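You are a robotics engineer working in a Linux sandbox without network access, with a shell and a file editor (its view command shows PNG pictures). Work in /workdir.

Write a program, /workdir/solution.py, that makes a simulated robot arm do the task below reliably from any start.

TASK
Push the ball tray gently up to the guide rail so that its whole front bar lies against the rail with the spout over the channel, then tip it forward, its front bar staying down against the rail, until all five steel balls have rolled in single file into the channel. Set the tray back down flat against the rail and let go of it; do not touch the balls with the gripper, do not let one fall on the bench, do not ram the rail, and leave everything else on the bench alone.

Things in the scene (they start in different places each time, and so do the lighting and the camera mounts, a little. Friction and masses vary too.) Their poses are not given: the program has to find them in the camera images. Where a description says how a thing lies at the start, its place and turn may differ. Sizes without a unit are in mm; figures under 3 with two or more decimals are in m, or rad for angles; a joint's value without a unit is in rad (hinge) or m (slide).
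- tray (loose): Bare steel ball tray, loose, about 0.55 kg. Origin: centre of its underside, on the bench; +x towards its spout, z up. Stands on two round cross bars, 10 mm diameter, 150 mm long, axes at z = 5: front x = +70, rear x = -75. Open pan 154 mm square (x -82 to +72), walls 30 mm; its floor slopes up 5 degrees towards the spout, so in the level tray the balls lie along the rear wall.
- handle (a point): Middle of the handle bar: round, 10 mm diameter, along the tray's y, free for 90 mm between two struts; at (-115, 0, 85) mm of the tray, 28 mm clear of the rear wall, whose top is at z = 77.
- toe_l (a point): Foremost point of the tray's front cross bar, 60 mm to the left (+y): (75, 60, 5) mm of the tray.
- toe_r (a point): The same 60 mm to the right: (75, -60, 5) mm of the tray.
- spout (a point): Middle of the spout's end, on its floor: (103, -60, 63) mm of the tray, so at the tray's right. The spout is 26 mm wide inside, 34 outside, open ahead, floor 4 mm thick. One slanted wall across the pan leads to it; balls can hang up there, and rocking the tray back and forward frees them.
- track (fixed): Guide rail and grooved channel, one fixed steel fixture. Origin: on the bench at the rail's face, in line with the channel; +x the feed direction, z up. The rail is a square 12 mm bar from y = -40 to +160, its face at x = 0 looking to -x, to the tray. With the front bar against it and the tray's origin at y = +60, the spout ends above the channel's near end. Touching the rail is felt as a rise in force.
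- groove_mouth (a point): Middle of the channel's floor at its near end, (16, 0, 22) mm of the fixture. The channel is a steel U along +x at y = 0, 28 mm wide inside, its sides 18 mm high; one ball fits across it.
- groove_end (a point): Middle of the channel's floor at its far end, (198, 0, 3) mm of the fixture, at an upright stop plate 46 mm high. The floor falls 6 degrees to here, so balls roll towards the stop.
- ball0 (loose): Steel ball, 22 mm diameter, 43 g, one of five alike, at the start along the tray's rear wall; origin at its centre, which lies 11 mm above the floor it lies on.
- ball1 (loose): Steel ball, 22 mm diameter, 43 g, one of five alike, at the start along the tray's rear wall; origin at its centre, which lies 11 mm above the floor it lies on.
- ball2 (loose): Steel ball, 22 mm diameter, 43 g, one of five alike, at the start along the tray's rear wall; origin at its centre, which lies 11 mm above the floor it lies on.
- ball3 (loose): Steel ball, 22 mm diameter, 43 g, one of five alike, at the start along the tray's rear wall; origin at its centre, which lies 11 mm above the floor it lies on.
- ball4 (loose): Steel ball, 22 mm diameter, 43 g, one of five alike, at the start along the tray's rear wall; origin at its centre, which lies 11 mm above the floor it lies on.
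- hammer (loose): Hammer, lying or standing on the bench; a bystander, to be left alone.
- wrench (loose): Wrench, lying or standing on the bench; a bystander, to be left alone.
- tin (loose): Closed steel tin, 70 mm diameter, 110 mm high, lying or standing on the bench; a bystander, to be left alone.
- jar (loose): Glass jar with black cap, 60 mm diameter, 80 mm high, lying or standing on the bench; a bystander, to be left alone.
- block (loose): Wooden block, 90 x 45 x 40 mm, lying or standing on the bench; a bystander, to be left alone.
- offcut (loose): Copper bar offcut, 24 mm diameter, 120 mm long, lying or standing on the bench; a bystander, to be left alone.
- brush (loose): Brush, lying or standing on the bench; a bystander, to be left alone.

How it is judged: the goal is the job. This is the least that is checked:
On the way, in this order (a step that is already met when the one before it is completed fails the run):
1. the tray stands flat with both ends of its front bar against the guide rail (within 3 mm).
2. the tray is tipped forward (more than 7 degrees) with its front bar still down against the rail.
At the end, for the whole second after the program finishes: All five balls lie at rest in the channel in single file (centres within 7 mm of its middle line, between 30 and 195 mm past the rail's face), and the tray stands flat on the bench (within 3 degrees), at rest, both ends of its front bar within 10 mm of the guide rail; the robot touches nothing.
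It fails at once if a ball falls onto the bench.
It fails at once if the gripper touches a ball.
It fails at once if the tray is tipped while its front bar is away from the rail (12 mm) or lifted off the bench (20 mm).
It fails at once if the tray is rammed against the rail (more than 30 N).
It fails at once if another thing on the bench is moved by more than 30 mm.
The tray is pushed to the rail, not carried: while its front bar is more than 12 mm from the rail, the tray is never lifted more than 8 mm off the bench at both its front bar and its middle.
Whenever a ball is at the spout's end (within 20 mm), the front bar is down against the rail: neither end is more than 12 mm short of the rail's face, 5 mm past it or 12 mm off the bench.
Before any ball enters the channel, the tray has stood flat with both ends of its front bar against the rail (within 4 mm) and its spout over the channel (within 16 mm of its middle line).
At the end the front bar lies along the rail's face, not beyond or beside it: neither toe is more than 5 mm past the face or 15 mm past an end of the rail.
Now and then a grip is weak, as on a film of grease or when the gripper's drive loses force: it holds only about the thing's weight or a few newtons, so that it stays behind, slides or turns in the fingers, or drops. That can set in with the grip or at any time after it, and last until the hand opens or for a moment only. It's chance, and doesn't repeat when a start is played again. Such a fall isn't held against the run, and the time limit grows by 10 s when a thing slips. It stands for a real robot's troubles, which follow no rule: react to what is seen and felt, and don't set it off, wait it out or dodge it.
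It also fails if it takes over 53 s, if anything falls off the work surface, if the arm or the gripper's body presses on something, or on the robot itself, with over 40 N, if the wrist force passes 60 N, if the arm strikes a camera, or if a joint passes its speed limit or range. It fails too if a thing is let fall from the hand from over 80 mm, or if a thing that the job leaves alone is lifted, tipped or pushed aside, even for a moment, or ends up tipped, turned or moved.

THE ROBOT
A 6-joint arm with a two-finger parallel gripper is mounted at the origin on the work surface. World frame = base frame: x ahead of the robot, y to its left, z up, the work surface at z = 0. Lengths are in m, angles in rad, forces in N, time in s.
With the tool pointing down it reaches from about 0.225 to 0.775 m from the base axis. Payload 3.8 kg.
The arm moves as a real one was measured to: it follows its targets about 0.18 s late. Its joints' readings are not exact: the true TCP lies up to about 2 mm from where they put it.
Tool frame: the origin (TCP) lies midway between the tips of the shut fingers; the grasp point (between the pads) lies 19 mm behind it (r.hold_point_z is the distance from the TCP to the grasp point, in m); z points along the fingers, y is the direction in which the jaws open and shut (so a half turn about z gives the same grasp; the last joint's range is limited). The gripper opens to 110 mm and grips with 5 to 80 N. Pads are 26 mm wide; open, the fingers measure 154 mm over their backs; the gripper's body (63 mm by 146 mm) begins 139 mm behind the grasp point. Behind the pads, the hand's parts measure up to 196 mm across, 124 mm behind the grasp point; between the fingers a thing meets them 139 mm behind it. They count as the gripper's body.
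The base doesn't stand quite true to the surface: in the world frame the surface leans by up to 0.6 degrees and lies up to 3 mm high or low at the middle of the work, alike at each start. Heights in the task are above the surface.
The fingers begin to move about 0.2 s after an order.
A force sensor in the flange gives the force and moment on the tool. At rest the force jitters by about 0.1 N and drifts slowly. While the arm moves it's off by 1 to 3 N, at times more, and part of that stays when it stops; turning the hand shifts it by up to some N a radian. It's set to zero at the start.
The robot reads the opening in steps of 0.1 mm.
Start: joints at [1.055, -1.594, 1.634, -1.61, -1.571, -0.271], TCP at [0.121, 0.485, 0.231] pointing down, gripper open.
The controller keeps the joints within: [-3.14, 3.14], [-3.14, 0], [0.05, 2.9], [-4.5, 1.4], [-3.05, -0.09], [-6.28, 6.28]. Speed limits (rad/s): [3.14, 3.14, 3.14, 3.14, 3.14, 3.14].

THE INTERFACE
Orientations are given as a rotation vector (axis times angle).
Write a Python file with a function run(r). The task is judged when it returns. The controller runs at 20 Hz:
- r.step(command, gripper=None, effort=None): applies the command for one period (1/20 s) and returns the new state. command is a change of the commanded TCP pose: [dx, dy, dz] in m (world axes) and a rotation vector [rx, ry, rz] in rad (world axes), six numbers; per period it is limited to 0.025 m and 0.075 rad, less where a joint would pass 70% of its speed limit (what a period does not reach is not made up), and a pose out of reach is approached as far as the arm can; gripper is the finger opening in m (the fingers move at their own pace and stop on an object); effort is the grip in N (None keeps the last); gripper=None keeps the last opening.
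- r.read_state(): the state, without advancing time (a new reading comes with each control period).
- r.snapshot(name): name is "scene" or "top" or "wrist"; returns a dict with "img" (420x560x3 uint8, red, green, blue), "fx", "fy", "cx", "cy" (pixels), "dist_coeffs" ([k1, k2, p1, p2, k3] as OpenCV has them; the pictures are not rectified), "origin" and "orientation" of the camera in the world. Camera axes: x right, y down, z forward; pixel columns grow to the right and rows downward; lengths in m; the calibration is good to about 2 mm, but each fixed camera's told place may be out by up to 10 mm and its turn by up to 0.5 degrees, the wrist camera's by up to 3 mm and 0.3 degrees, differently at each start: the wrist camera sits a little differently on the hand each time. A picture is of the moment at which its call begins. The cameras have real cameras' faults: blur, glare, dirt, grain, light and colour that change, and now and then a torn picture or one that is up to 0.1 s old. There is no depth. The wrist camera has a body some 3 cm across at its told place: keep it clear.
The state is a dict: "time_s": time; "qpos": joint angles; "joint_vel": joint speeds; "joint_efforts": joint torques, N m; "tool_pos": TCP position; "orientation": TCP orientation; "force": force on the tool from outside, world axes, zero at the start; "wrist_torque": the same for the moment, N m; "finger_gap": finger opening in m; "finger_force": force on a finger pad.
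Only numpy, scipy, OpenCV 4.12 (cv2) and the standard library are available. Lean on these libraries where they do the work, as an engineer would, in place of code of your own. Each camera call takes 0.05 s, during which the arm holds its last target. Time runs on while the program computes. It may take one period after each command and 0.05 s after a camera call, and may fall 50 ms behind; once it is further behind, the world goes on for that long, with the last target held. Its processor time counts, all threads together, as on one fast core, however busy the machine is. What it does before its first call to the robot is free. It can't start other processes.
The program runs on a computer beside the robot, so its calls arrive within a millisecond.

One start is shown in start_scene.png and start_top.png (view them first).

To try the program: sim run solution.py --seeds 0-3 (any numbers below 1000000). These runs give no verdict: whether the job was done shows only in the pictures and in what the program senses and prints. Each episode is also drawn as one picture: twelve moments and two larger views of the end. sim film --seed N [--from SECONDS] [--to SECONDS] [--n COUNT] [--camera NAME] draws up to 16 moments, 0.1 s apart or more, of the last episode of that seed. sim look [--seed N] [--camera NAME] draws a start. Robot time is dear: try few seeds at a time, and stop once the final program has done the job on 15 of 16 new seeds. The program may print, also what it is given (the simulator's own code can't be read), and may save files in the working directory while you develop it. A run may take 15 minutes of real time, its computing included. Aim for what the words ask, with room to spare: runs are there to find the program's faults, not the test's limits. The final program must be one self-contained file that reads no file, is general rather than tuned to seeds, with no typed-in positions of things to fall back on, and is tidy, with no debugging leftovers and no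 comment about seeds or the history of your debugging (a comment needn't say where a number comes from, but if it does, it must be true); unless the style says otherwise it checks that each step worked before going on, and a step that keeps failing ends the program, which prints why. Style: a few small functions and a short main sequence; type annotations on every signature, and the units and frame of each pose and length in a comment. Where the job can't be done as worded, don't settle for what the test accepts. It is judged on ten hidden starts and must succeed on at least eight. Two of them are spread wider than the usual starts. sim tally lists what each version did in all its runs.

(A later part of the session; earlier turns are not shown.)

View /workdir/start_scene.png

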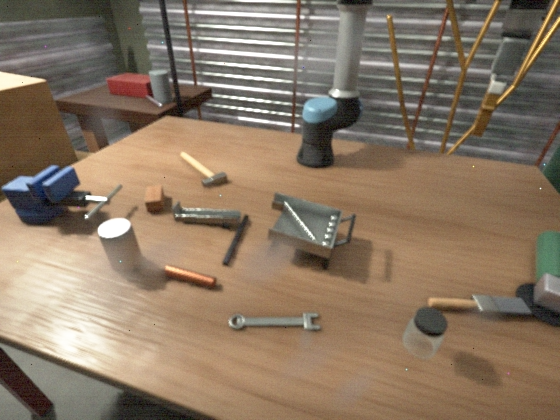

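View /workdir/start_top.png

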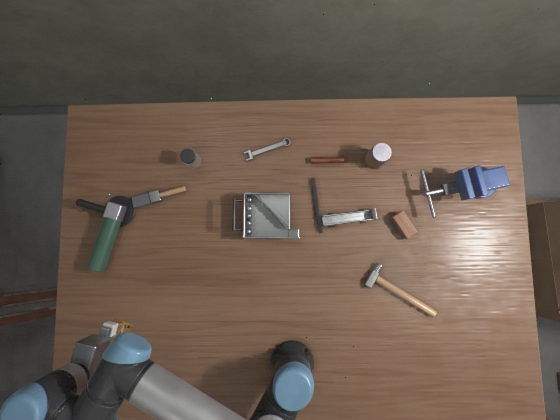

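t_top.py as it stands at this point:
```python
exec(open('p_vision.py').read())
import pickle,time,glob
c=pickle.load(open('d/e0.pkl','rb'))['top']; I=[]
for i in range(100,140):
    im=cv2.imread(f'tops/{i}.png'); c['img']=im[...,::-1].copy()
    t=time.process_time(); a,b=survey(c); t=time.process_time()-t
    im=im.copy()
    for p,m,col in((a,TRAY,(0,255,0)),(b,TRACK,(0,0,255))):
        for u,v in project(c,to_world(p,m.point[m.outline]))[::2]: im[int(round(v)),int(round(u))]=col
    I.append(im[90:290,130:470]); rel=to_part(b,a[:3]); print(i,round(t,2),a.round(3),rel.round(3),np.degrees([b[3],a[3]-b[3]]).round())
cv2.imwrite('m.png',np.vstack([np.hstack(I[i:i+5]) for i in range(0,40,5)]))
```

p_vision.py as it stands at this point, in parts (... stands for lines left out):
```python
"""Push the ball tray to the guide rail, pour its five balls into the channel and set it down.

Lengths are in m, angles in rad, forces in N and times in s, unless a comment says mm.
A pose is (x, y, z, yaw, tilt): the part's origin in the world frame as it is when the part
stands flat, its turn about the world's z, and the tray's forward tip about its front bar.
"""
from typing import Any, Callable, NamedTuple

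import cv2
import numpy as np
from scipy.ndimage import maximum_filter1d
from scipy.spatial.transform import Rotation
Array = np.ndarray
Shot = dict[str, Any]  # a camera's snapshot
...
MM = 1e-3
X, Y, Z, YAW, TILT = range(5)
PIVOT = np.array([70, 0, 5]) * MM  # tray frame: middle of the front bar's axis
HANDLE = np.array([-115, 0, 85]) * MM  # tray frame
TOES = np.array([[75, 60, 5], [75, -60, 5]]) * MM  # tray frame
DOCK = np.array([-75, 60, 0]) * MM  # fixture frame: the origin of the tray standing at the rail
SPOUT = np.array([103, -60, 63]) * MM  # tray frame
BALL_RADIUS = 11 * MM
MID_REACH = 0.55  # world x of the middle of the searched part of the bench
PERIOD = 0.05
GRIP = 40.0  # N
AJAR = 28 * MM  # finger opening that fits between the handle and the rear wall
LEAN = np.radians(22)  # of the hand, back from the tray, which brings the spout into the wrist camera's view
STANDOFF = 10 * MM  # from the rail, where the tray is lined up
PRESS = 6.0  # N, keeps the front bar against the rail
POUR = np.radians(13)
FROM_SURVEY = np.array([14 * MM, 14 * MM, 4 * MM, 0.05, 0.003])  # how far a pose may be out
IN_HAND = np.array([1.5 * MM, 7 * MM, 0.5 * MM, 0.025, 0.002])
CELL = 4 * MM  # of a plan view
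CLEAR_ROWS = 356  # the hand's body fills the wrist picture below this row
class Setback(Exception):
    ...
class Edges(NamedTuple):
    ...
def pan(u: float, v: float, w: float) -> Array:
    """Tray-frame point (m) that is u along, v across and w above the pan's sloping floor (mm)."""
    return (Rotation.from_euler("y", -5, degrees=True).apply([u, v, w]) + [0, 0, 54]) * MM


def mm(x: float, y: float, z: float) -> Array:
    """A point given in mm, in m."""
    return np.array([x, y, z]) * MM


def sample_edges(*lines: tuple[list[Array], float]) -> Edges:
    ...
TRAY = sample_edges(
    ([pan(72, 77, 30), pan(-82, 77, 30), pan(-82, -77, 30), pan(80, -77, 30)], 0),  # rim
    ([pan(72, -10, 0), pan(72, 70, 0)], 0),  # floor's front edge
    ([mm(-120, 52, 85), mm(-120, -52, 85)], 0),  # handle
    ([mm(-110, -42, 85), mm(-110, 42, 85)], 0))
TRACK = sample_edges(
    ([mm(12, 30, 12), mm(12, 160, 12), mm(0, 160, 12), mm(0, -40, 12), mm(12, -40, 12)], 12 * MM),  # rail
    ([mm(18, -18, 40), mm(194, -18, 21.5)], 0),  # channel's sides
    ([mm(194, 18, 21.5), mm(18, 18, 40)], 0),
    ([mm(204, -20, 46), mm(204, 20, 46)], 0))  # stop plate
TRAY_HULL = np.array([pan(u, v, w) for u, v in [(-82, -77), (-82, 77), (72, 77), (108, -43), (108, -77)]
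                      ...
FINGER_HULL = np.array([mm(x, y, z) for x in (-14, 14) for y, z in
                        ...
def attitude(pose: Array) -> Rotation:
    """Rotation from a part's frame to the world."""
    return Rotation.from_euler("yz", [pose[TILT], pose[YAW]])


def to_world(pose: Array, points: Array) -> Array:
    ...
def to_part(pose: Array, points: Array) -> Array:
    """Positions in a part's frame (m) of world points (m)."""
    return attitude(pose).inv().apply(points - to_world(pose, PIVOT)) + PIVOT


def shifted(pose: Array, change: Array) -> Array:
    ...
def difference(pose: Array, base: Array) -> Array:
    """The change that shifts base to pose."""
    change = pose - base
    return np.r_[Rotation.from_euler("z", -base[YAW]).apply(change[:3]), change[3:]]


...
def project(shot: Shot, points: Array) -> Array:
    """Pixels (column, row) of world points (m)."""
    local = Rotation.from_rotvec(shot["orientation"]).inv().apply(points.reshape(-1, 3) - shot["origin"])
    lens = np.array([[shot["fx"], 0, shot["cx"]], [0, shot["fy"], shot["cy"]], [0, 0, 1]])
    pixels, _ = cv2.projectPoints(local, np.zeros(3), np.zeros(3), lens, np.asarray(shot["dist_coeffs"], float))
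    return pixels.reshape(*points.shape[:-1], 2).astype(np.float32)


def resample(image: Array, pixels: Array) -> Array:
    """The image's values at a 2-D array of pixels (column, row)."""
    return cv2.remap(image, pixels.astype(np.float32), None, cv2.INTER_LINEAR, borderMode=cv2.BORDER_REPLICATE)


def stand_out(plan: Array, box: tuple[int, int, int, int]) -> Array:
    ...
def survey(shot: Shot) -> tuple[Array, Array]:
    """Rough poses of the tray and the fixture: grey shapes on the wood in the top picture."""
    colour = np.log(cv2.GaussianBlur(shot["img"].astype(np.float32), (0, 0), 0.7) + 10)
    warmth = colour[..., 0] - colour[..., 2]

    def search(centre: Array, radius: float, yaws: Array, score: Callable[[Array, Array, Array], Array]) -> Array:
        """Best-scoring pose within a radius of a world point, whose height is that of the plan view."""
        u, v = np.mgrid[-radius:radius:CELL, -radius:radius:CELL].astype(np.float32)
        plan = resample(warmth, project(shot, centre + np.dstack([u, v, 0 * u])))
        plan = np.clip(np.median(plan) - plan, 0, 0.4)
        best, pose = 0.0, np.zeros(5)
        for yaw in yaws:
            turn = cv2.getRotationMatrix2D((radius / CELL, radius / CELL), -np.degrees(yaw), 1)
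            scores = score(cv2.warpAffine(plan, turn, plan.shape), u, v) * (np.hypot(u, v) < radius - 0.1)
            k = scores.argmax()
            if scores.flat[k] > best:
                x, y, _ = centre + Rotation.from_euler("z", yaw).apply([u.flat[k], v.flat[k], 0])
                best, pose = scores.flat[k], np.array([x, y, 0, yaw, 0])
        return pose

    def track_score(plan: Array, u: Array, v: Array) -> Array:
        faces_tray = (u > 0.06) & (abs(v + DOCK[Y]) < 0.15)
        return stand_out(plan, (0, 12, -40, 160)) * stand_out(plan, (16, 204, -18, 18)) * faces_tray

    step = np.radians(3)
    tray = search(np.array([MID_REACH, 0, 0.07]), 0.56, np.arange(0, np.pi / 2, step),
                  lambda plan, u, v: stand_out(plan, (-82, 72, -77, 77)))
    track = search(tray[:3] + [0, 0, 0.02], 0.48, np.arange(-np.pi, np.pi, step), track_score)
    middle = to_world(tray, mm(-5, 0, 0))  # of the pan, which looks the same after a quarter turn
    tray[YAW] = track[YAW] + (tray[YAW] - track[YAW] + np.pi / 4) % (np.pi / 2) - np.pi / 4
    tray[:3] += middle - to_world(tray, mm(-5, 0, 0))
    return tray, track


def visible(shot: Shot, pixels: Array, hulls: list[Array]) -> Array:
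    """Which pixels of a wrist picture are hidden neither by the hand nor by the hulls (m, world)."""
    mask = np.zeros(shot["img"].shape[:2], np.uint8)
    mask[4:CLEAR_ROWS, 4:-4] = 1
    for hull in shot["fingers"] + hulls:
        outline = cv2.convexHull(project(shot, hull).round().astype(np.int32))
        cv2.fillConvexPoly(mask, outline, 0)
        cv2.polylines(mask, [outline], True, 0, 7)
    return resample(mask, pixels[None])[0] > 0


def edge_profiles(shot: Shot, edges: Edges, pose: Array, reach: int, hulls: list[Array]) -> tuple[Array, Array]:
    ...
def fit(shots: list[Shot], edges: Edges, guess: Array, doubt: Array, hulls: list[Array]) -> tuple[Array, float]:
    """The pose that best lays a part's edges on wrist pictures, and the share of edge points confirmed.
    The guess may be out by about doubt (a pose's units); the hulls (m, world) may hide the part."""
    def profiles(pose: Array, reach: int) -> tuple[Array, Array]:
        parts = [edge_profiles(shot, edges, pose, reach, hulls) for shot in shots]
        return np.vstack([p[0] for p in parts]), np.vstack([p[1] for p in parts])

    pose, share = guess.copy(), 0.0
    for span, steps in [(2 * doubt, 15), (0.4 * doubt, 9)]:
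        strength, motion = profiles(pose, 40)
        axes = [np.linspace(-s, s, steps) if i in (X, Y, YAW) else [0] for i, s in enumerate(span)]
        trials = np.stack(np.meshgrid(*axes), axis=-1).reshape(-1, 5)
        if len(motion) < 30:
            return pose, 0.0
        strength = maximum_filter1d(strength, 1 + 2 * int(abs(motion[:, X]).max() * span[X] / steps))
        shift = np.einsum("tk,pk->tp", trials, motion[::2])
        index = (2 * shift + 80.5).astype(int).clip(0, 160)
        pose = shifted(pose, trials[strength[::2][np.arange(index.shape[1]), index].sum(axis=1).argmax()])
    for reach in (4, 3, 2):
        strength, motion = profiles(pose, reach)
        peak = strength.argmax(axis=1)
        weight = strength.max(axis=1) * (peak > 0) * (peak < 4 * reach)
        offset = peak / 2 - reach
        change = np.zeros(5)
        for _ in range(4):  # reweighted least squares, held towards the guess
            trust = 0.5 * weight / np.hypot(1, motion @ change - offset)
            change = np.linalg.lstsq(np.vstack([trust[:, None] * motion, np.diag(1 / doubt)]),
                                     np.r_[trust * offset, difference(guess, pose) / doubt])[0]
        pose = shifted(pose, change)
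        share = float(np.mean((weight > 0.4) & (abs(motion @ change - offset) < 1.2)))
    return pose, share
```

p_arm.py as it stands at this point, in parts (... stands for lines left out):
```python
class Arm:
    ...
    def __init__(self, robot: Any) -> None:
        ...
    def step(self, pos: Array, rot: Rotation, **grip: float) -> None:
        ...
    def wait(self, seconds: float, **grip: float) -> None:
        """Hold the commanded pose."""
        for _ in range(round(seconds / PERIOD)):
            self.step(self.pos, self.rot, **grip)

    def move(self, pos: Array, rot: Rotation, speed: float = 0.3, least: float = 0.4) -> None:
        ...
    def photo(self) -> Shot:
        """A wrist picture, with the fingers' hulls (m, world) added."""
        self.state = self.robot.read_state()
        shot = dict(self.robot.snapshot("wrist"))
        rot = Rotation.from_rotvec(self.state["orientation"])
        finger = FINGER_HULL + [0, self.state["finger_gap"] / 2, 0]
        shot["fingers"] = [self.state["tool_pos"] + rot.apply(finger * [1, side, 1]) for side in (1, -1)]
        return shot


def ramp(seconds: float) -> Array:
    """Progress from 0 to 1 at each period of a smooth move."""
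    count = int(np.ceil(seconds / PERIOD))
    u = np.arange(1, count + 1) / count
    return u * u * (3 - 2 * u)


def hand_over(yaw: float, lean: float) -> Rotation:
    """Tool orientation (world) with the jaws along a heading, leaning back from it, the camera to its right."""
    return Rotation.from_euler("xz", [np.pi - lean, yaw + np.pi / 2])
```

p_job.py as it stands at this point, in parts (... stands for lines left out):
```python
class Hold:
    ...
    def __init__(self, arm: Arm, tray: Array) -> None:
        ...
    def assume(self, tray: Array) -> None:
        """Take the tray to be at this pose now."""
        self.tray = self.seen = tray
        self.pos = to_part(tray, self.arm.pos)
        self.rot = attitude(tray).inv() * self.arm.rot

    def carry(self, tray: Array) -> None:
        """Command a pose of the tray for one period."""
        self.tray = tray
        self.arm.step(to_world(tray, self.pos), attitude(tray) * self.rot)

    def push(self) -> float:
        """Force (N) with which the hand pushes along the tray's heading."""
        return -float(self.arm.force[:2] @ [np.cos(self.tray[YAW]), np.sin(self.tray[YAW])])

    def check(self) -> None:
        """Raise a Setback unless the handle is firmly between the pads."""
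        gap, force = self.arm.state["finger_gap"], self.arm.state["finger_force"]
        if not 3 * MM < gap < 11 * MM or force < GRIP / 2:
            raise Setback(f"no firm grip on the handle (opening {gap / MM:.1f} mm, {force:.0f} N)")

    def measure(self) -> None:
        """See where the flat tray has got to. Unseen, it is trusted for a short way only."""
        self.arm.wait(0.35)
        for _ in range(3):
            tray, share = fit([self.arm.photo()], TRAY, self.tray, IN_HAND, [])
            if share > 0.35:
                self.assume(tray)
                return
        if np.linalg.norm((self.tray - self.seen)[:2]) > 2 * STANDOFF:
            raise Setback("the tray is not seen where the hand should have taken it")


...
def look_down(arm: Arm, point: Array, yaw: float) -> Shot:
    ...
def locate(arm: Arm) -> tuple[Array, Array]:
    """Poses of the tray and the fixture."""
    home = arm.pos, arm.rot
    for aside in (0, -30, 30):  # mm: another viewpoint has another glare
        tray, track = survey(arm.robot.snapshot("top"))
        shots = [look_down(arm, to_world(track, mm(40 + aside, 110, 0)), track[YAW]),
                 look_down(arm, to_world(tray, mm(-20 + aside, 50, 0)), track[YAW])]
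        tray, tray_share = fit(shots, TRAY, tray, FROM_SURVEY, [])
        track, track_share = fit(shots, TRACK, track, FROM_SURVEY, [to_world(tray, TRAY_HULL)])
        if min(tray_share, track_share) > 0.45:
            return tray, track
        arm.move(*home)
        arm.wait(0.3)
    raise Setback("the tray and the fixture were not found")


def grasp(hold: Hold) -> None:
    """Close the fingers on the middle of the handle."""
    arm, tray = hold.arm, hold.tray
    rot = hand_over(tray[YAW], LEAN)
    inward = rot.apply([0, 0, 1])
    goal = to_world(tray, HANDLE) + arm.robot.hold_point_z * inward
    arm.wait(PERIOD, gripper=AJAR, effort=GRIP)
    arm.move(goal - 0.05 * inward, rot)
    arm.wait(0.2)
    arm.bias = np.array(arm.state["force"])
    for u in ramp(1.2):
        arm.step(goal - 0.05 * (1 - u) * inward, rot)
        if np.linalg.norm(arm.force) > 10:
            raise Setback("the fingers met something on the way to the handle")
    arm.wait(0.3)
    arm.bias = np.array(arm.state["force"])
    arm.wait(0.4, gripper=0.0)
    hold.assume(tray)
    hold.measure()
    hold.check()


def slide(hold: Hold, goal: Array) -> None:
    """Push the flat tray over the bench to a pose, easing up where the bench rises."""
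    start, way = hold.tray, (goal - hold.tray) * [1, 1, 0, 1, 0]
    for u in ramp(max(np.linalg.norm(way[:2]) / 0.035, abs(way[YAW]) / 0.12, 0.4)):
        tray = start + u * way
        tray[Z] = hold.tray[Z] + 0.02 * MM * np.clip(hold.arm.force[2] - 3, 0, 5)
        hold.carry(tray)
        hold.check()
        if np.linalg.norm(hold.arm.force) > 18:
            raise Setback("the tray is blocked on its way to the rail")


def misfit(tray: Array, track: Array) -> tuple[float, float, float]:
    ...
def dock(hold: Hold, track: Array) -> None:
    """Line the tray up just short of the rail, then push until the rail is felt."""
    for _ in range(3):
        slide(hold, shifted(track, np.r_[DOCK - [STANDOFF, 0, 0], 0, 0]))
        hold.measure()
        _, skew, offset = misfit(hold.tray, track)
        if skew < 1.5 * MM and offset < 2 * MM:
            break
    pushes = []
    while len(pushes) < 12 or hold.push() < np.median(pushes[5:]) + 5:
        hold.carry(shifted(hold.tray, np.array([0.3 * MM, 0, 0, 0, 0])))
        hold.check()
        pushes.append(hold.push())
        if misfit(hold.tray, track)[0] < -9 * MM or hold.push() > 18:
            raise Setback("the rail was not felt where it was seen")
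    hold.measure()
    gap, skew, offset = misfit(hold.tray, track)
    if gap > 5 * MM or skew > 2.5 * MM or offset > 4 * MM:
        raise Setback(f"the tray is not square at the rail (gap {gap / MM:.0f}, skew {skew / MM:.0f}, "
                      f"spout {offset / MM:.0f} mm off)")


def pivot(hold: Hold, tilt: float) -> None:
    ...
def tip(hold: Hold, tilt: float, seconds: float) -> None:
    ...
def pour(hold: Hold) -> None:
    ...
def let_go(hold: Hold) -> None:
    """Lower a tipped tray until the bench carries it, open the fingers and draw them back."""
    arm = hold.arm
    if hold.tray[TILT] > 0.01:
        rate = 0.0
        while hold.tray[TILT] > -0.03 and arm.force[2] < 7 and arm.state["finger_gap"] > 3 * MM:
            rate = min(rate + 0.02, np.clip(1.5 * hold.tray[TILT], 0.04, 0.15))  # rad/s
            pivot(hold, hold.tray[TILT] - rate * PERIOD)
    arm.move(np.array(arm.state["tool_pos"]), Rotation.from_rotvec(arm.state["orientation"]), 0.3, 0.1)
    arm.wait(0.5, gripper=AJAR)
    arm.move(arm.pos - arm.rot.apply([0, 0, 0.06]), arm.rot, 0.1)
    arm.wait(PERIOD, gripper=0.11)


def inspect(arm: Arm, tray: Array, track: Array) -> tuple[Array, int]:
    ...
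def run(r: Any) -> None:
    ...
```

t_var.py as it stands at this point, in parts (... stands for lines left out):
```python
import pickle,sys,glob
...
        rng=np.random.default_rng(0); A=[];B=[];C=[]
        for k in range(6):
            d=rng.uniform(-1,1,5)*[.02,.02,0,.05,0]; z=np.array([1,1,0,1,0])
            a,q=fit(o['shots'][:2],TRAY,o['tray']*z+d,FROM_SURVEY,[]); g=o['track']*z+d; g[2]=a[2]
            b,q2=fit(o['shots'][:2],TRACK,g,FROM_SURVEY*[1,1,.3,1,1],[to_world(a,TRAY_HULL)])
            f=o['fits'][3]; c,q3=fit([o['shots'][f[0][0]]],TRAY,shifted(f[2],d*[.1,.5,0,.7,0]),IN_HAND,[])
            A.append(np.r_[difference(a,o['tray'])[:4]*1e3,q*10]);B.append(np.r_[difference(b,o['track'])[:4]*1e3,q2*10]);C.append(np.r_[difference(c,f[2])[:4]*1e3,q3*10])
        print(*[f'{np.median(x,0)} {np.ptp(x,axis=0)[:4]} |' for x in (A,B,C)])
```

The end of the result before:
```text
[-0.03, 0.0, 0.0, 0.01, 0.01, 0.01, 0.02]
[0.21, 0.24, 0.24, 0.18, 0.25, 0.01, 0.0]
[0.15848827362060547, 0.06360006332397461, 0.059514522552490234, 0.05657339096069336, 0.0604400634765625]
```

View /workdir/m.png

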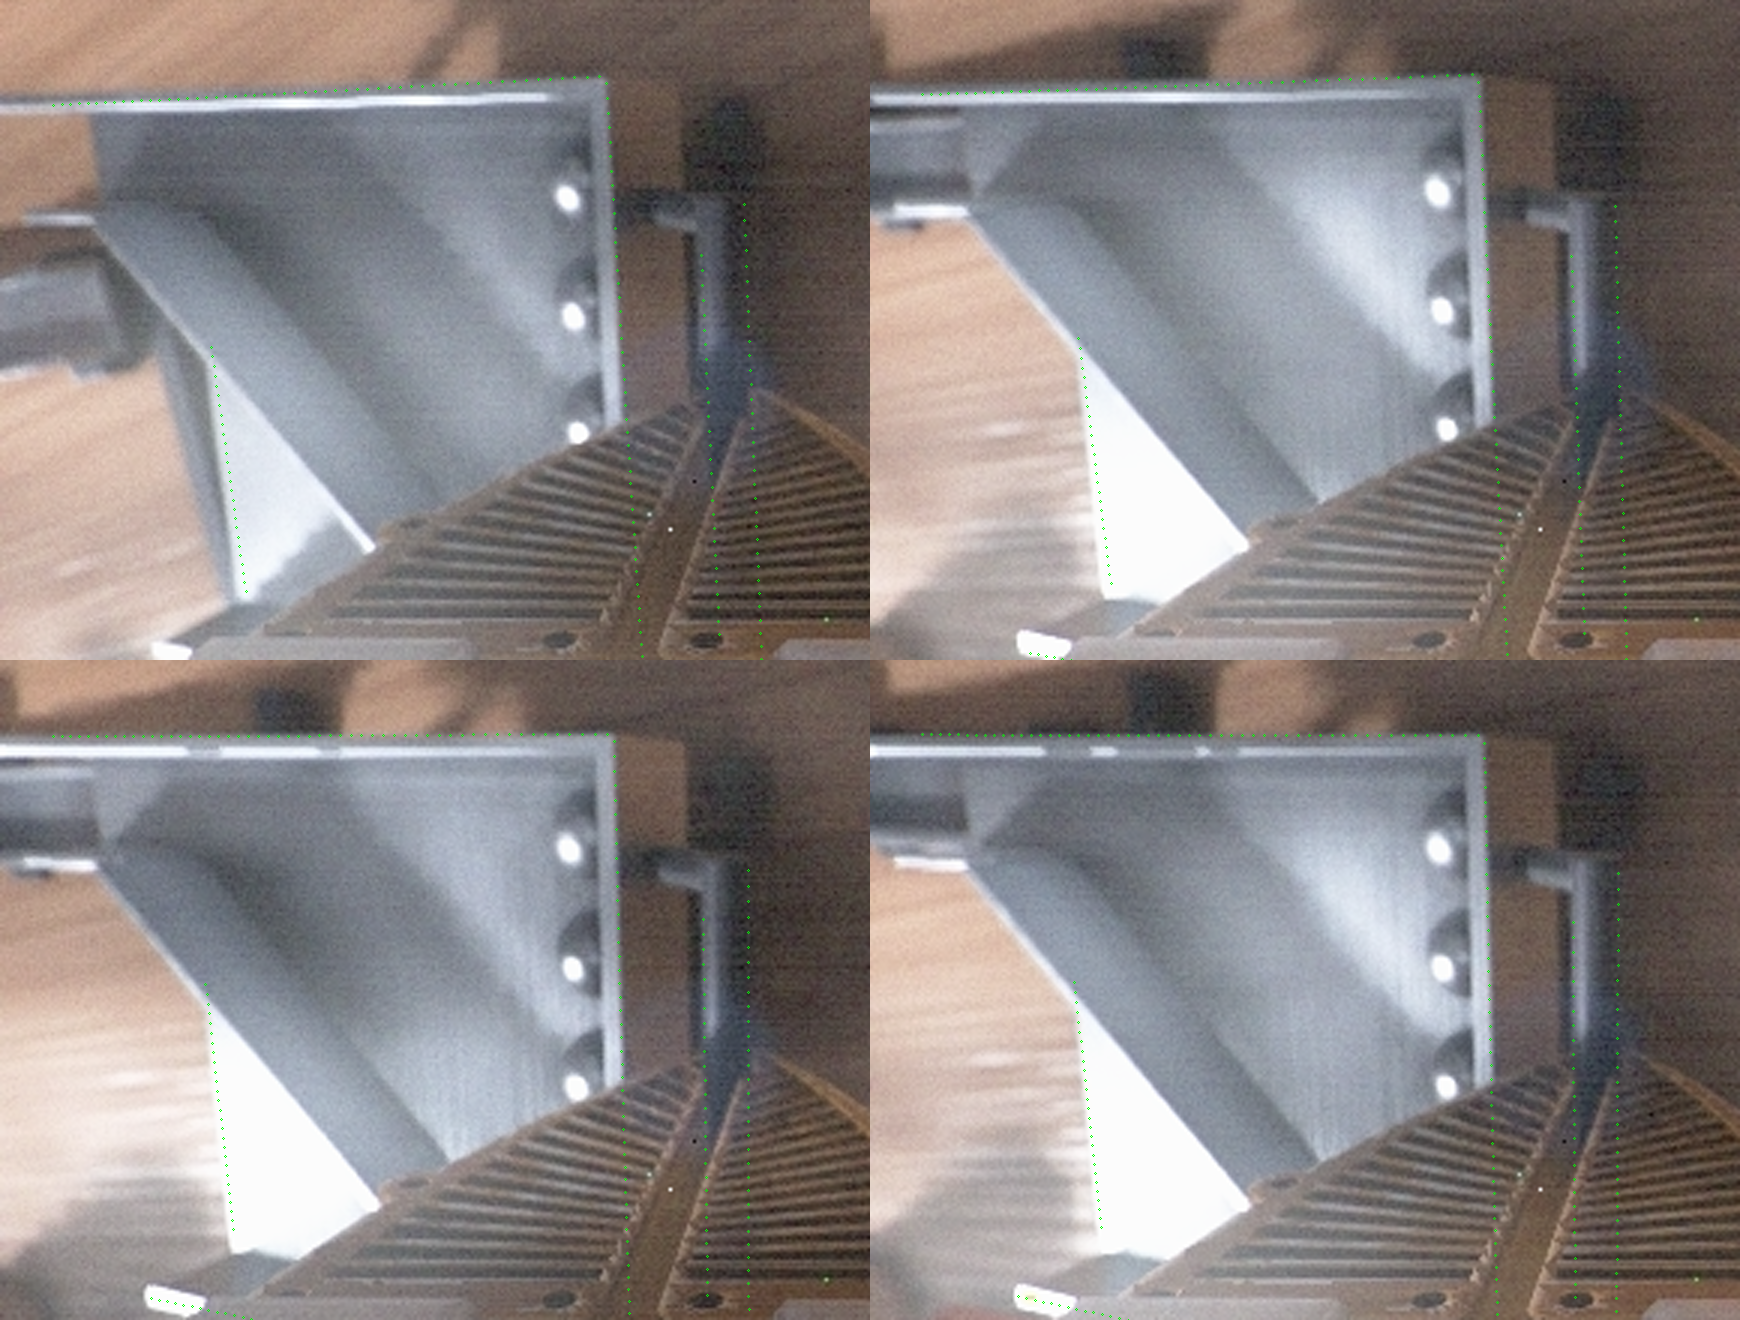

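```bash
cd /workdir; cat > solution.py <<'E'
"""Push the ball tray to the guide rail, pour its five balls into the channel and set it down.

Lengths are in m, angles in rad, forces in N and times in s, unless a comment says mm.
A part's pose is (x, y, z, yaw, tilt): its origin in the world frame as it is when the part stands
flat, its turn about the world's z, and (for the tray) its forward tip about the front bar.
"""
from typing import Any, Callable, NamedTuple

import cv2
import numpy as np
from scipy.ndimage import maximum_filter1d
from scipy.spatial.transform import Rotation

cv2.setNumThreads(1)

Array = np.ndarray
Shot = dict[str, Any]  # a camera's snapshot

MM = 1e-3
X, Y, Z, YAW, TILT = range(5)

PIVOT = np.array([70, 0, 5]) * MM  # tray frame: middle of the front bar's axis
HANDLE = np.array([-115, 0, 85]) * MM  # tray frame
TOES = np.array([[75, 60, 5], [75, -60, 5]]) * MM  # tray frame
SPOUT = np.array([103, -60, 63]) * MM  # tray frame
DOCK = np.array([-75, 60, 0]) * MM  # fixture frame: origin of the tray standing at the rail
BALLS = 5
BALL_RADIUS = 11 * MM

PERIOD = 0.05  # s
TIME_LIMIT = 53.0  # s
GRIP = 40.0  # N
AJAR = 28 * MM  # finger opening that fits between the handle and the rear wall
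STANDOFF = 10 * MM  # from the rail, where the tray is lined up
PRESS = 6.0  # N, keeps the front bar against the rail while the tray tips

CELL = 4 * MM  # of a plan view of the bench
CLEAR_ROWS = 356  # the hand's body fills the wrist picture below this row
ROUGH = np.array([14 * MM, 14 * MM, 4 * MM, 0.05, 0.003])  # how far a guessed pose may be out
ROUGH_ON_BENCH = ROUGH * [1, 1, 0.3, 1, 1]  # the same, once the bench's height is known
IN_HAND = np.array([1.5 * MM, 7 * MM, 0.5 * MM, 0.025, 0.002])  # the same, for the held tray
GLINT = 0.13  # log brightness by which a ball's highlight outshines its surround, at least


class Setback(Exception):
    """A step went wrong."""


class Slip(Setback):
    """The handle has moved in the fingers, or they have lost their force."""


# ---------------------------------------------------------------- shapes and poses

class Edges(NamedTuple):
    """Points along a part's outline, in the part's frame."""
    point: Array  # m
    along: Array  # unit direction of the edge; seen from above, steel is to its left and wood to its right
    side: Array  # m, height of a dull side face below the edge, whose foot is the outline when in view


def mm(x: float, y: float, z: float) -> Array:
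    """A point given in mm, in m."""
    return np.array([x, y, z]) * MM


def pan(u: float, v: float, w: float) -> Array:
    """Tray-frame point (m) that is u along, v across and w above the pan's sloping floor (mm)."""
    return Rotation.from_euler("y", -5, degrees=True).apply(mm(u, v, w)) + mm(0, 0, 54)


def sample_edges(*lines: tuple[list[Array], float]) -> Edges:
    """Sample polylines, each given as (corners, side) in m in the part's frame, every 3 mm."""
    rows = []
    for corners, side in lines:
        for a, b in zip(corners, corners[1:]):
            length = np.linalg.norm(b - a)
            count = round(length / (3 * MM))
            rows += [(a + (b - a) * (k + 0.5) / count, (b - a) / length, side) for k in range(count)]
    return Edges(*map(np.array, zip(*rows)))


TRAY = sample_edges(
    ([pan(72, 77, 30), pan(-82, 77, 30), pan(-82, -77, 30), pan(80, -77, 30)], 0),  # rim
    ([pan(72, -10, 0), pan(72, 70, 0)], 0),  # floor's front edge
    ([mm(-120, 52, 85), mm(-120, -52, 85)], 0),  # handle
    ([mm(-110, -42, 85), mm(-110, 42, 85)], 0))
TRACK = sample_edges(
    ([mm(12, 30, 12), mm(12, 160, 12), mm(0, 160, 12), mm(0, -40, 12), mm(12, -40, 12)], 12 * MM),  # rail
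    ([mm(18, -18, 40), mm(194, -18, 21.5)], 0),  # channel's sides
    ([mm(194, 18, 21.5), mm(18, 18, 40)], 0),
    ([mm(204, -20, 46), mm(204, 20, 46)], 0))  # stop plate
# m, tray frame: corners of the pan with its spout
TRAY_HULL = np.array([pan(u, v, w) for u, v in [(-82, -77), (-82, 77), (72, 77), (108, -43), (108, -77)]
                      for w in (-4, 30)])
# m, tool frame: corners of a shut finger
FINGER_HULL = np.array([mm(x, y, z) for x in (-14, 14)
                        for y, z in [(0, 0), (3, 0), (27, -75), (50, -110), (0, -110)]])
# m, tray frame: where balls can hang up, in the spout and behind the slanted wall
FUNNEL = np.array([pan(u, v, 13) for u in range(-40, 88, 2) for v in range(-68, 50, 2)
                   if v < -53 or -45 < u + v < 11])
# m, fixture frame: the places of the balls queued at the stop plate, the first ball's first
QUEUE = np.array([[mm(x, y, 35 - 0.105 * (x - 16)) for x in np.arange(177, 198) - 21.5 * k for y in range(-9, 10)]
                  for k in range(BALLS)])


def attitude(pose: Array) -> Rotation:
    """Rotation from a part's frame to the world."""
    return Rotation.from_euler("yz", [pose[TILT], pose[YAW]])


def to_world(pose: Array, points: Array) -> Array:
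    """World positions (m) of points given in a part's frame (m)."""
    return attitude(pose).apply(points - PIVOT) + Rotation.from_euler("z", pose[YAW]).apply(PIVOT) + pose[:3]


def to_part(pose: Array, points: Array) -> Array:
    """Positions in a part's frame (m) of world points (m)."""
    return attitude(pose).inv().apply(points - to_world(pose, PIVOT)) + PIVOT


def shifted(pose: Array, change: Array) -> Array:
    """A pose plus a change whose x and y (m) run along and across the part's own heading."""
    return pose + np.r_[Rotation.from_euler("z", pose[YAW]).apply(change[:3]), change[3:]]


def difference(pose: Array, base: Array) -> Array:
    """The change that shifts base to pose."""
    change = pose - base
    return np.r_[Rotation.from_euler("z", -base[YAW]).apply(change[:3]), change[3:]]


def misfit(tray: Array, track: Array) -> tuple[float, float, float]:
    """The toes' mean gap to the rail, the difference of their gaps, the spout's offset from the channel (m)."""
    left, right, spout = to_part(track, to_world(tray, np.vstack([TOES, SPOUT])))
    return -(left[X] + right[X]) / 2, abs(left[X] - right[X]), abs(spout[Y])


# ---------------------------------------------------------------- vision

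def project(shot: Shot, points: Array) -> Array:
    """Pixels (column, row) of world points (m)."""
    local = Rotation.from_rotvec(shot["orientation"]).inv().apply(points.reshape(-1, 3) - shot["origin"])
    lens = np.array([[shot["fx"], 0, shot["cx"]], [0, shot["fy"], shot["cy"]], [0, 0, 1]])
    pixels, _ = cv2.projectPoints(local, np.zeros(3), np.zeros(3), lens, np.asarray(shot["dist_coeffs"], float))
    return pixels.reshape(*points.shape[:-1], 2)


def resample(image: Array, pixels: Array) -> Array:
    """The image's values at a 2-D array of pixels (column, row)."""
    return cv2.remap(image, pixels.astype(np.float32), None, cv2.INTER_LINEAR, borderMode=cv2.BORDER_REPLICATE)


def stand_out(plan: Array, box: tuple[int, int, int, int]) -> Array:
    """How much a box (x0, x1, y0, y1; mm, part frame) exceeds its surround, at each origin in a plan view."""
    x0, x1, y0, y1 = box
    centre = np.array([y0 + y1, x0 + x1]) / 2 * MM / CELL
    inner = np.round(np.array([y1 - y0, x1 - x0]) * MM / CELL).astype(int) | 1
    inside, around = (cv2.boxFilter(plan, -1, tuple(size), normalize=False) for size in (inner, inner + 8))
    contrast = inside / int(inner.prod()) - (around - inside) / int((inner + 8).prod() - inner.prod())
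    return cv2.warpAffine(contrast, np.c_[np.eye(2), -centre], plan.shape[::-1]).clip(0)


def search(shot: Shot, centre: Array, radius: float, yaws: Array,
           score: Callable[[Array, Array, Array], Array]) -> Array:
    """The best pose around a world point (m), at whose height the picture is made a plan view of greyness.
    score rates each origin, given the plan turned to the part's axes and its cells' x and y from the centre (m)."""
    colour = np.log(cv2.GaussianBlur(shot["img"].astype(np.float32), (0, 0), 0.7) + 10)
    x, y = np.mgrid[-radius:radius:CELL, -radius:radius:CELL].astype(np.float32)
    warmth = resample(colour[..., 0] - colour[..., 2], project(shot, centre + np.dstack([x, y, 0 * x])))
    plan = np.clip(np.median(warmth) - warmth, 0, 0.4)
    within = np.hypot(x, y) < radius - 0.1
    found = []
    for yaw in yaws:
        turn = cv2.getRotationMatrix2D((radius / CELL, radius / CELL), -np.degrees(yaw), 1)
        scores = score(cv2.warpAffine(plan, turn, plan.shape), x, y) * within
        k = scores.argmax()
        found.append((scores.flat[k], yaw, x.flat[k], y.flat[k]))
    _, yaw, ahead, left = max(found)
    return shifted(np.r_[centre[:2], 0, yaw, 0], np.array([ahead, left, 0, 0, 0]))


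def survey(shot: Shot) -> tuple[Array, Array]:
    """Rough poses of the tray and the fixture: grey shapes on the wood in the top picture."""
    def pan_score(plan: Array, x: Array, y: Array) -> Array:
        return stand_out(plan, (-77, 77, -77, 77))

    def track_score(plan: Array, x: Array, y: Array) -> Array:
        faces_tray = (x > 0.06) & (abs(y + DOCK[Y]) < 0.15)
        return stand_out(plan, (0, 12, -40, 160)) * stand_out(plan, (16, 204, -18, 18)) * faces_tray

    step, quarter = np.radians(3), np.pi / 2
    workspace = np.array([0.52, 0, 0.07])  # m, world: middle of the arm's reach, at the pan's height
    square = search(shot, workspace, 0.56, np.arange(0, quarter, step), pan_score)
    track = search(shot, square[:3] + [0, 0, 0.02], 0.48, np.arange(-np.pi, np.pi, step), track_score)
    square[YAW] += quarter * round((track[YAW] - square[YAW]) / quarter)  # the side that faces the rail
    return shifted(square, np.array([5 * MM, 0, 0, 0, 0])), track


def visible(shot: Shot, pixels: Array, hulls: list[Array]) -> Array:
    """Which pixels of a wrist picture are hidden neither by the hand nor by the hulls (m, world)."""
    mask = np.zeros(shot["img"].shape[:2], np.uint8)
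    mask[4:CLEAR_ROWS, 4:-4] = 1
    for hull in shot["fingers"] + hulls:
        outline = cv2.convexHull(project(shot, hull).clip(-5000, 5000).round().astype(np.int32))
        cv2.fillConvexPoly(mask, outline, 0)
        cv2.polylines(mask, [outline], True, 0, 7)
    return resample(mask, pixels[None])[0] > 0


def edge_strength(shot: Shot, pixels: Array, tangent: Array, normal: Array, reach: int) -> Array:
    """How like a step from steel to wood (0 to 1) the picture is along each normal, in half pixels to +-reach."""
    image = cv2.GaussianBlur(shot["img"].astype(np.float32), (0, 0), 0.7)
    across = pixels[:, None] + np.arange(-reach - 1, reach + 1.1, 0.5)[:, None] * normal[:, None]
    colour = np.mean([resample(image, across + k * tangent[:, None]) for k in (-2, 0, 2)], axis=0)
    warmth = 200 * (colour[..., 0] - colour[..., 2]) / (colour[..., 0] + colour[..., 2] + 40)
    light = colour.mean(axis=2)
    warmer = (warmth[:, 4:] - warmth[:, :-4]).clip(0)
    strength = warmer + abs(light[:, 4:] - light[:, :-4]) * (0.08 + 0.4 * warmer / (warmer + 12))
    return strength / (strength.max(axis=1, keepdims=True) + 6)


def edge_profiles(shots: list[Shot], edges: Edges, pose: Array, reach: int,
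                  hulls: list[Array]) -> tuple[Array, Array]:
    """For each edge point in view: its edge strengths, and the pixels it moves across per unit change of pose."""
    strengths, motions = [np.zeros((0, 4 * reach + 1))], [np.zeros((0, 5))]
    for shot in shots:
        outward = np.cross(edges.along, [0, 0, 1])
        side_in_view = np.sum((to_part(pose, shot["origin"]) - edges.point) * outward, axis=1) > 0
        points = edges.point - np.outer(edges.side * side_in_view, [0, 0, 1])  # m, part frame
        pixels = project(shot, to_world(pose, points))
        seen = visible(shot, pixels, hulls)
        if not seen.any():
            continue
        points, pixels = points[seen], pixels[seen]
        tangent = project(shot, to_world(pose, points + edges.along[seen] * MM)) - pixels
        tangent /= np.linalg.norm(tangent, axis=1, keepdims=True)
        normal = tangent[:, ::-1] * [-1, 1]
        nudged = project(shot, np.array([to_world(shifted(pose, nudge), points) for nudge in np.eye(5) * MM]))
        motions.append(np.sum((nudged - pixels) * normal, axis=2).T / MM)
        strengths.append(edge_strength(shot, pixels, tangent, normal, reach))
    return np.vstack(strengths), np.vstack(motions)


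def best_trial(strength: Array, motion: Array, span: Array, steps: int) -> Array:
    """The change of x, y and yaw, on a grid within +-span, that puts the edge points on the strongest edges."""
    axes = [np.linspace(-s, s, steps) if i in (X, Y, YAW) else [0] for i, s in enumerate(span)]
    trials = np.stack(np.meshgrid(*axes), axis=-1).reshape(-1, 5)
    strength = maximum_filter1d(strength, 1 + 2 * int(np.max(abs(motion[:, :2]) * span[:2]) / steps))
    width = strength.shape[1]
    index = (2 * np.einsum("tk,pk->tp", trials, motion) + width / 2).astype(int).clip(0, width - 1)
    return trials[strength[np.arange(len(motion)), index].sum(axis=1).argmax()]


def fit(shots: list[Shot], edges: Edges, guess: Array, doubt: Array, hulls: list[Array]) -> tuple[Array, float]:
    """The pose that best lays a part's edges on wrist pictures, and the share of edge points confirmed.
    The guess may be out by about doubt (in a pose's units); the hulls (m, world) may hide the part."""
    pose, share = guess, 0.0
    for span, steps in [(2 * doubt, 15), (0.4 * doubt, 9)]:
        strength, motion = edge_profiles(shots, edges, pose, 40, hulls)
        if len(motion) < 30:
            return guess, 0.0
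        pose = shifted(pose, best_trial(strength[::2], motion[::2], span, steps))
    for reach in (4, 3, 2):
        strength, motion = edge_profiles(shots, edges, pose, reach, hulls)
        peak = strength.argmax(axis=1)
        weight, offset = strength.max(axis=1) * (peak > 0) * (peak < 4 * reach), peak / 2 - reach
        change = np.zeros(5)
        for _ in range(4):  # reweighted least squares, held towards the guess
            trust = 0.5 * weight / np.hypot(1, motion @ change - offset)
            change = np.linalg.lstsq(np.vstack([trust[:, None] * motion, np.diag(1 / doubt)]),
                                     np.r_[trust * offset, difference(guess, pose) / doubt])[0]
        pose = shifted(pose, change)
        share = float(np.mean((weight > 0.3) & (abs(motion @ change - offset) < 1.2)))
    return pose, share


def glint(shot: Shot, points: Array) -> float:
    """The most by which any of the world points (m) is brighter than a ball-sized surround on all sides."""
    grey = cv2.medianBlur(shot["img"], 3).astype(np.float32).mean(axis=2)
    light = np.log(cv2.GaussianBlur(grey, (0, 0), 1.0) + 25)
    pixels = project(shot, points)
    radius = shot["fx"] * BALL_RADIUS / np.linalg.norm(points.mean(axis=0) - shot["origin"])  # pixels
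    steps = np.linspace(0.4, 1, 4)[:, None, None] * radius
    darkest = [resample(light, pixels + steps * [np.cos(a), np.sin(a)]).min(axis=0)
               for a in np.arange(12) * np.pi / 6]
    excess = resample(light, pixels[None])[0] - np.sort(darkest, axis=0)[-2]
    return float(np.max(excess * visible(shot, pixels, [])))


def count_balls(shot: Shot, track: Array) -> int:
    """How many balls long the queue in the channel is."""
    glints = np.array([glint(shot, to_world(track, place)) for place in QUEUE])
    taken = np.flatnonzero(glints > max(GLINT, 0.35 * glints.max()))
    return int(taken.max(initial=-1)) + 1


# ---------------------------------------------------------------- arm

def ramp(seconds: float) -> Array:
    """Progress from 0 to 1 at each period of a smooth move."""
    count = int(np.ceil(seconds / PERIOD))
    u = np.arange(1, count + 1) / count
    return u * u * (3 - 2 * u)


def hand_over(yaw: float, lean: float) -> Rotation:
    """Tool orientation (world) with the jaws along a heading, leaning back from it, the camera to its right."""
    return Rotation.from_euler("xz", [np.pi - lean, yaw + np.pi / 2])


class Arm:
    """The robot, with its commanded TCP pose (m, world) and a force reading that can be zeroed."""

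    def __init__(self, robot: Any) -> None:
        self.robot = robot
        self.state = robot.read_state()
        self.pos, self.rot = self.measured()
        self.bias = np.zeros(3)
        self.deadline = TIME_LIMIT

    def measured(self) -> tuple[Array, Rotation]:
        """The TCP pose (m, world) that the joints report."""
        return np.array(self.state["tool_pos"]), Rotation.from_rotvec(self.state["orientation"])

    def force(self) -> Array:
        """Force on the tool (N, world axes) since it was last zeroed."""
        return self.state["force"] - self.bias

    def zero_force(self) -> None:
        """Take the present reading as no force."""
        self.bias = np.array(self.state["force"])

    def time_left(self) -> float:
        """Seconds until the deadline."""
        return self.deadline - self.state["time_s"]

    def step(self, pos: Array, rot: Rotation, **grip: float) -> None:
        """Command a TCP pose (m, world) for one period."""
        self.state = self.robot.step(np.r_[pos - self.pos, (rot * self.rot.inv()).as_rotvec()], **grip)
        self.pos, self.rot = pos, rot

    def wait(self, seconds: float, **grip: float) -> None:
        """Hold the commanded pose."""
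        for _ in range(round(seconds / PERIOD)):
            self.step(self.pos, self.rot, **grip)

    def move(self, pos: Array, rot: Rotation, speed: float = 0.3) -> None:
        """Move straight to a TCP pose (m, world) at a mean speed (m/s)."""
        start, facing = self.pos, self.rot
        turn = (rot * facing.inv()).as_rotvec()
        for u in ramp(max(np.linalg.norm(pos - start) / speed, np.linalg.norm(turn) / 0.8, 0.4)):
            self.step(start + u * (pos - start), Rotation.from_rotvec(u * turn) * facing)

    def photo(self) -> Shot:
        """A wrist picture, with the fingers' hulls (m, world) added."""
        self.state = self.robot.read_state()
        pos, rot = self.measured()
        finger = FINGER_HULL + [0, self.state["finger_gap"] / 2, 0]
        fingers = [pos + rot.apply(finger * [1, side, 1]) for side in (1, -1)]
        return {**self.robot.snapshot("wrist"), "fingers": fingers}

    def look_down(self, point: Array, yaw: float) -> Shot:
        """A wrist picture with the TCP above a point (m, world), or as near to it as is in reach."""
        distance = np.linalg.norm(point[:2])
        self.move(np.r_[point[:2] * np.clip(distance, 0.28, 0.77) / distance, 0.17], hand_over(yaw, 0))
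        self.wait(0.5)
        self.pos, self.rot = self.measured()  # the controller drops what a period does not reach
        return self.photo()


class Hold:
    """The tray in the hand: its commanded pose, its pose when last seen, and the TCP's pose in the tray frame."""

    def __init__(self, arm: Arm, tray: Array) -> None:
        self.arm = arm
        self.assume(tray)

    def assume(self, tray: Array) -> None:
        """Take the tray to be at this pose now."""
        self.tray = self.seen = tray
        self.pos = to_part(tray, self.arm.pos)
        self.rot = attitude(tray).inv() * self.arm.rot

    def carry(self, tray: Array) -> None:
        """Command a pose of the tray for one period."""
        self.tray = tray
        self.arm.step(to_world(tray, self.pos), attitude(tray) * self.rot)

    def push(self) -> float:
        """Force (N) with which the hand pushes along the tray's heading."""
        return -float(self.arm.force()[:2] @ [np.cos(self.tray[YAW]), np.sin(self.tray[YAW])])

    def check(self) -> None:
        """Raise a Slip unless the handle is firmly between the pads."""
        gap, force = self.arm.state["finger_gap"], self.arm.state["finger_force"]
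        if not 3 * MM < gap < 11 * MM or force < GRIP / 2:
            raise Slip(f"no firm grip on the handle (opening {gap / MM:.1f} mm, {force:.0f} N)")

    def measure(self) -> None:
        """See where the flat tray has got to. Unseen, it is trusted for a short way only."""
        self.arm.wait(0.35)
        for _ in range(3):
            tray, share = fit([self.arm.photo()], TRAY, self.tray, IN_HAND, [])
            if share > 0.35:
                lag = abs(difference(tray, self.tray))
                self.assume(tray)
                if lag[Y] > 8 * MM or lag[YAW] > 0.06:
                    raise Slip("the tray has slid or turned in the fingers")
                return
        if np.linalg.norm((self.tray - self.seen)[:2]) > 2.5 * STANDOFF:
            raise Setback("the tray is not seen where the hand should have taken it")
        self.assume(self.tray)


# ---------------------------------------------------------------- the job

def locate(arm: Arm) -> tuple[Array, Array]:
    """Poses of the tray and the fixture: roughly from the top camera, then from two wrist pictures."""
    home = arm.pos, arm.rot
    for aside in (0, -30, 30):  # mm; another viewpoint has another glare
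        tray, track = survey(arm.robot.snapshot("top"))
        shots = [arm.look_down(to_world(track, mm(40 + aside, 110, 0)), track[YAW]),
                 arm.look_down(to_world(tray, mm(-20 + aside, 50, 0)), track[YAW])]
        tray, tray_share = fit(shots, TRAY, tray, ROUGH, [])
        track[Z] = tray[Z]
        track, track_share = fit(shots, TRACK, track, ROUGH_ON_BENCH, [to_world(tray, TRAY_HULL)])
        if min(tray_share, track_share) > 0.45:
            return tray, track
        arm.move(*home)
        arm.wait(0.3)
    raise Setback("the tray and the fixture were not found")


def grasp(hold: Hold) -> None:
    """Close the fingers on the handle. The hand leans back, as reach allows, so that its camera sees the spout."""
    arm, tray = hold.arm, hold.tray
    handle = to_world(tray, HANDLE)
    for lean in np.radians([22, 16, 10, 0]):
        rot = hand_over(tray[YAW], lean)
        inward = rot.apply([0, 0, 1])
        wrist = handle - 0.37 * inward  # m, world, at the start of the approach
        if np.linalg.norm(wrist[:2]) < 0.84:
            break
    goal = handle + arm.robot.hold_point_z * inward  # TCP; m, world
    arm.wait(PERIOD, gripper=AJAR, effort=GRIP)
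    arm.move(goal - 0.05 * inward, rot)
    arm.wait(0.2)
    arm.zero_force()
    for u in ramp(1.2):
        arm.step(goal - 0.05 * (1 - u) * inward, rot)
        if np.linalg.norm(arm.force()) > 10:
            raise Setback("the fingers met something on the way to the handle")
    arm.wait(0.3)
    arm.zero_force()
    arm.wait(0.4, gripper=0.0)
    hold.assume(tray)
    hold.measure()
    hold.check()


def slide(hold: Hold, goal: Array) -> None:
    """Push the flat tray over the bench to a pose, easing up where the bench rises."""
    start, way = hold.tray, (goal - hold.tray) * [1, 1, 0, 1, 0]
    for u in ramp(max(np.linalg.norm(way[:2]) / 0.035, abs(way[YAW]) / 0.12, 0.4)):
        tray = start + u * way
        tray[Z] = hold.tray[Z] + 0.02 * MM * np.clip(hold.arm.force()[Z] - 4, 0, 5)
        hold.carry(tray)
        hold.check()
        if np.linalg.norm(hold.arm.force()) > 18:
            raise Setback("the tray is blocked on its way to the rail")


def dock(hold: Hold, track: Array) -> None:
    """Line the tray up just short of the rail, then push at 6 mm/s until the force rises."""
    for _ in range(3):
        slide(hold, shifted(track, np.r_[DOCK - [STANDOFF, 0, 0], 0, 0]))
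        hold.measure()
        _, skew, offset = misfit(hold.tray, track)
        if skew < 1.5 * MM and offset < 2 * MM:
            break
    pushes = []  # N; past the first few, their median is the sliding friction
    while len(pushes) < 12 or pushes[-1] < np.median(pushes[5:]) + 5:
        hold.carry(shifted(hold.tray, np.array([0.3 * MM, 0, 0, 0, 0])))
        hold.check()
        pushes.append(hold.push())
        if misfit(hold.tray, track)[0] < -10 * MM or pushes[-1] > 18:
            raise Setback("the rail was not felt where it was seen")
    hold.measure()
    gap, skew, offset = misfit(hold.tray, track)
    if gap > 3 * MM or skew > 2.5 * MM or offset > 4 * MM:
        raise Setback(f"the tray is not square at the rail (gap {gap / MM:.1f}, skew {skew / MM:.1f}, "
                      f"spout off by {offset / MM:.1f} mm)")


def pivot(hold: Hold, tilt: float) -> None:
    """One period of turning the tray to a tilt (rad) about its front bar, keeping that pressed to the rail."""
    advance = np.clip(0.02 * (PRESS - hold.push()), -0.4, 0.1) * MM
    hold.carry(shifted(hold.tray, np.array([advance, 0, 0, 0, tilt - hold.tray[TILT]])))


def tip(hold: Hold, tilt: float, seconds: float) -> None:
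    """Tip the docked tray to a tilt (rad), watching for a slip."""
    start = hold.tray[TILT]
    for u in ramp(seconds):
        pivot(hold, start + u * (tilt - start))
        hold.check()
        if abs(difference(hold.tray, hold.seen)[X]) > 6 * MM:
            raise Slip("the handle has slid along the fingers")


def pour(hold: Hold) -> None:
    """Tip the tray until no ball is seen in it; while some hang up, rock it back and tip it further."""
    for tilt in np.radians([13, 14.5, 16, 17, 17]):
        tip(hold, tilt, 2.5)
        tip(hold, tilt, 0.8)
        for _ in range(3):
            empty = glint(hold.arm.photo(), to_world(hold.tray, FUNNEL)) < GLINT
            tip(hold, tilt, 0.5)
            if empty:
                return
        if hold.arm.time_left() < 15:
            return
        print("Balls hang up in the tray: rocking it.")
        tip(hold, np.radians(2), 1.5)
        tip(hold, np.radians(2), 0.4)


def let_go(hold: Hold) -> None:
    """Lower a tipped tray until the bench carries it, open the fingers and draw them back."""
    arm = hold.arm
    if hold.tray[TILT] > 0.01:
        rate = 0.0  # rad/s
        while hold.tray[TILT] > -0.03 and arm.force()[Z] < 7 and arm.state["finger_gap"] > 3 * MM:
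            rate = min(rate + 0.02, np.clip(1.5 * hold.tray[TILT], 0.04, 0.15))
            pivot(hold, hold.tray[TILT] - rate * PERIOD)
    arm.step(*arm.measured())  # stop pressing
    arm.wait(0.55, gripper=AJAR)
    arm.move(arm.pos - arm.rot.apply([0, 0, 0.06]), arm.rot, 0.1)
    arm.wait(PERIOD, gripper=0.11)


def inspect(arm: Arm, guess: Array, track: Array) -> tuple[Array, int]:
    """From above: the pose of the tray, which stands free, and the number of balls in the channel."""
    tray, balls = None, 0
    for ahead in (100, 55):  # mm, tray frame; another viewpoint has another glare
        shot = arm.look_down(to_world(guess, mm(ahead, 50, 0)), track[YAW])
        pose, share = fit([shot], TRAY, guess * [1, 1, 1, 1, 0], ROUGH_ON_BENCH, [])
        tray = pose if share > 0.45 else tray
        balls = max(balls, count_balls(shot, track))
        if tray is not None and balls in (0, BALLS):
            break
    if tray is None:
        raise Setback("the tray was not found again after letting go")
    return tray, balls


def do_job(arm: Arm) -> None:
    """Dock and pour; after a setback or a short count, look again and take a fresh grip."""
    tray, track = locate(arm)
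    balls = 0
    for _ in range(4):
        hold, smooth = Hold(arm, tray), True
        try:
            grasp(hold)
            dock(hold, track)
            if balls < BALLS:
                pour(hold)
        except Setback as why:
            print(f"Letting go to try again: {why}.")
            smooth = False
            if isinstance(why, Slip):
                arm.deadline = TIME_LIMIT + 10
        let_go(hold)
        tray, balls = inspect(arm, hold.tray, track)
        gap, skew, _ = misfit(tray, track)
        if balls == BALLS and gap + skew / 2 < 6 * MM:
            return
        if smooth and arm.time_left() < 19:
            break
    raise Setback(f"{balls} balls are seen in the channel and the tray is {gap / MM:.0f} mm from the rail")


def run(r: Any) -> None:
    """Do the job with robot r and say how it went."""
    try:
        do_job(Arm(r))
        print("Done: five balls lie in the channel and the tray stands at the rail.")
    except Setback as why:
        print(f"Giving up: {why}.")
E
cat > t_var.py <<'E'
import pickle,sys,glob
exec(open('solution.py').read()); np.set_printoptions(suppress=True,linewidth=200,precision=1)
for f in sorted(glob.glob('d/r_*.pkl')):
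    o=pickle.load(open(f,'rb'))
    rng=np.random.default_rng(0); A=[];B=[];C=[]
    for k in range(5):
        d=rng.uniform(-1,1,5)*[.02,.02,0,.05,0]; z=np.array([1,1,0,1,0])
        a,q=fit(o['shots'][:2],TRAY,o['tray']*z+d,ROUGH,[]); g=o['track']*z+d; g[2]=a[2]
        b,q2=fit(o['shots'][:2],TRACK,g,ROUGH_ON_BENCH,[to_world(a,TRAY_HULL)])
        f=o['fits'][3]; c,q3=fit([o['shots'][f[0][0]]],TRAY,shifted(f[2],d*[.1,.5,0,.7,0]),IN_HAND,[])
        A.append(np.r_[difference(a,o['tray'])[:4]*1e3,q*10]);B.append(np.r_[difference(b,o['track'])[:4]*1e3,q2*10]);C.append(np.r_[difference(c,f[2])[:4]*1e3,q3*10])
    print(*[f'{np.median(x,0)} {np.ptp(x,axis=0)[:4]} |' for x in (A,B,C)])
    print('    ',count_balls(o['shots'][0],b),count_balls(o['shots'][-1],b),[round(glint(c,to_world(c['tray'],FUNNEL)),2) for c in o['shots'] if c['stage']=='pour'])
o=pickle.load(open('d/x1.pkl','rb')); print(count_balls(o['shots'][0],o['track']),[glint(o['shots'][-1],to_world(o['track'],p)) for p in QUEUE])
E
OMP_NUM_THREADS=1 python3 t_var.py
sed -i "s/p_vision.py/solution.py/" t_top.py; OMP_NUM_THREADS=1 python3 t_top.py | awk '{print $1,$2,$(NF-1),$NF}' | xargs
```

```text
[0.  0.1 0.6 0.6 9.1] [0.  0.  0.  0.5] | [-0.3 -0.2 -0.   1.3  7.4] [0.1 0.1 0.  1.3] | [-0.4 -0.5 -0.3 -1.6  9.1] [0.6 0.  0.2 2. ] |
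     0 5 [0.76, 0.08, 0.07, 0.07, 0.11, 0.09, 0.07, 0.09, 0.07]
[-0.4  0.1  0.2  0.3  8.6] [0.  0.  0.  0.4] | [ -1.   -0.7 -10.2  -1.1   6.8] [0.1 0.1 0.1 1. ] | [ -0.5  -2.   -0.1 -15.3   6.8] [0.6 0.2 0.3 4.2] |
     0 5 [0.62, 0.0, 0.0, 0.0, 0.0, 0.0, 0.0, 0.0, 0.0]
[0.1 0.2 0.1 1.7 8.6] [0.  0.  0.1 0.7] | [ 4.9 -1.2 -7.7  3.   8.3] [0.1 0.1 0.1 0.7] | [-0.3 -0.6 -0.1 -2.3  8.6] [0.5 0.1 0.2 2.6] |
     0 5 [0.7, 0.1, 0.09, 0.1, 0.15, 0.07, 0.07, 0.07, 0.07]
[ 0.  -0.1 -0.  -2.2  9.8] [0.  0.  0.1 0.8] | [-0.2 -0.4  0.1  0.5  7.3] [0.1 0.1 0.  1.1] | [  0.6  -3.    0.1 -29.3   6.5] [0.7 0.1 0.2 5.1] |
     0 5 [0.52, 0.1, 0.04, 0.07, 0.08, 0.07, 0.1, 0.05, 0.11]
[-0.2 -0.   0.3 -2.5  8.8] [0.  0.  0.  0.5] | [-0.4  0.   1.  -0.2  9. ] [0.1 0.1 0.1 1. ] | [-0.2  0.9  0.2  8.1  8.9] [0.5 0.  0.2 2.3] |
     0 5 [0.65, 0.01, 0.01, 0.01, 0.02, 0.01, 0.01, 0.01, 0.01]
0 [0.2033534049987793, 0.2378096580505371, 0.24521303176879883, 0.2171330451965332, 0.2562985420227051]

Traceback (most recent call last):
  File "/workdir/t_top.py", line 9, in <module>
    for u,v in project(c,to_world(p,m.point[m.outline]))[::2]: im[int(round(v)),int(round(u))]=col
                                            ^^^^^^^^^
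AttributeError: 'Edges' object has no attribute 'outline'
```

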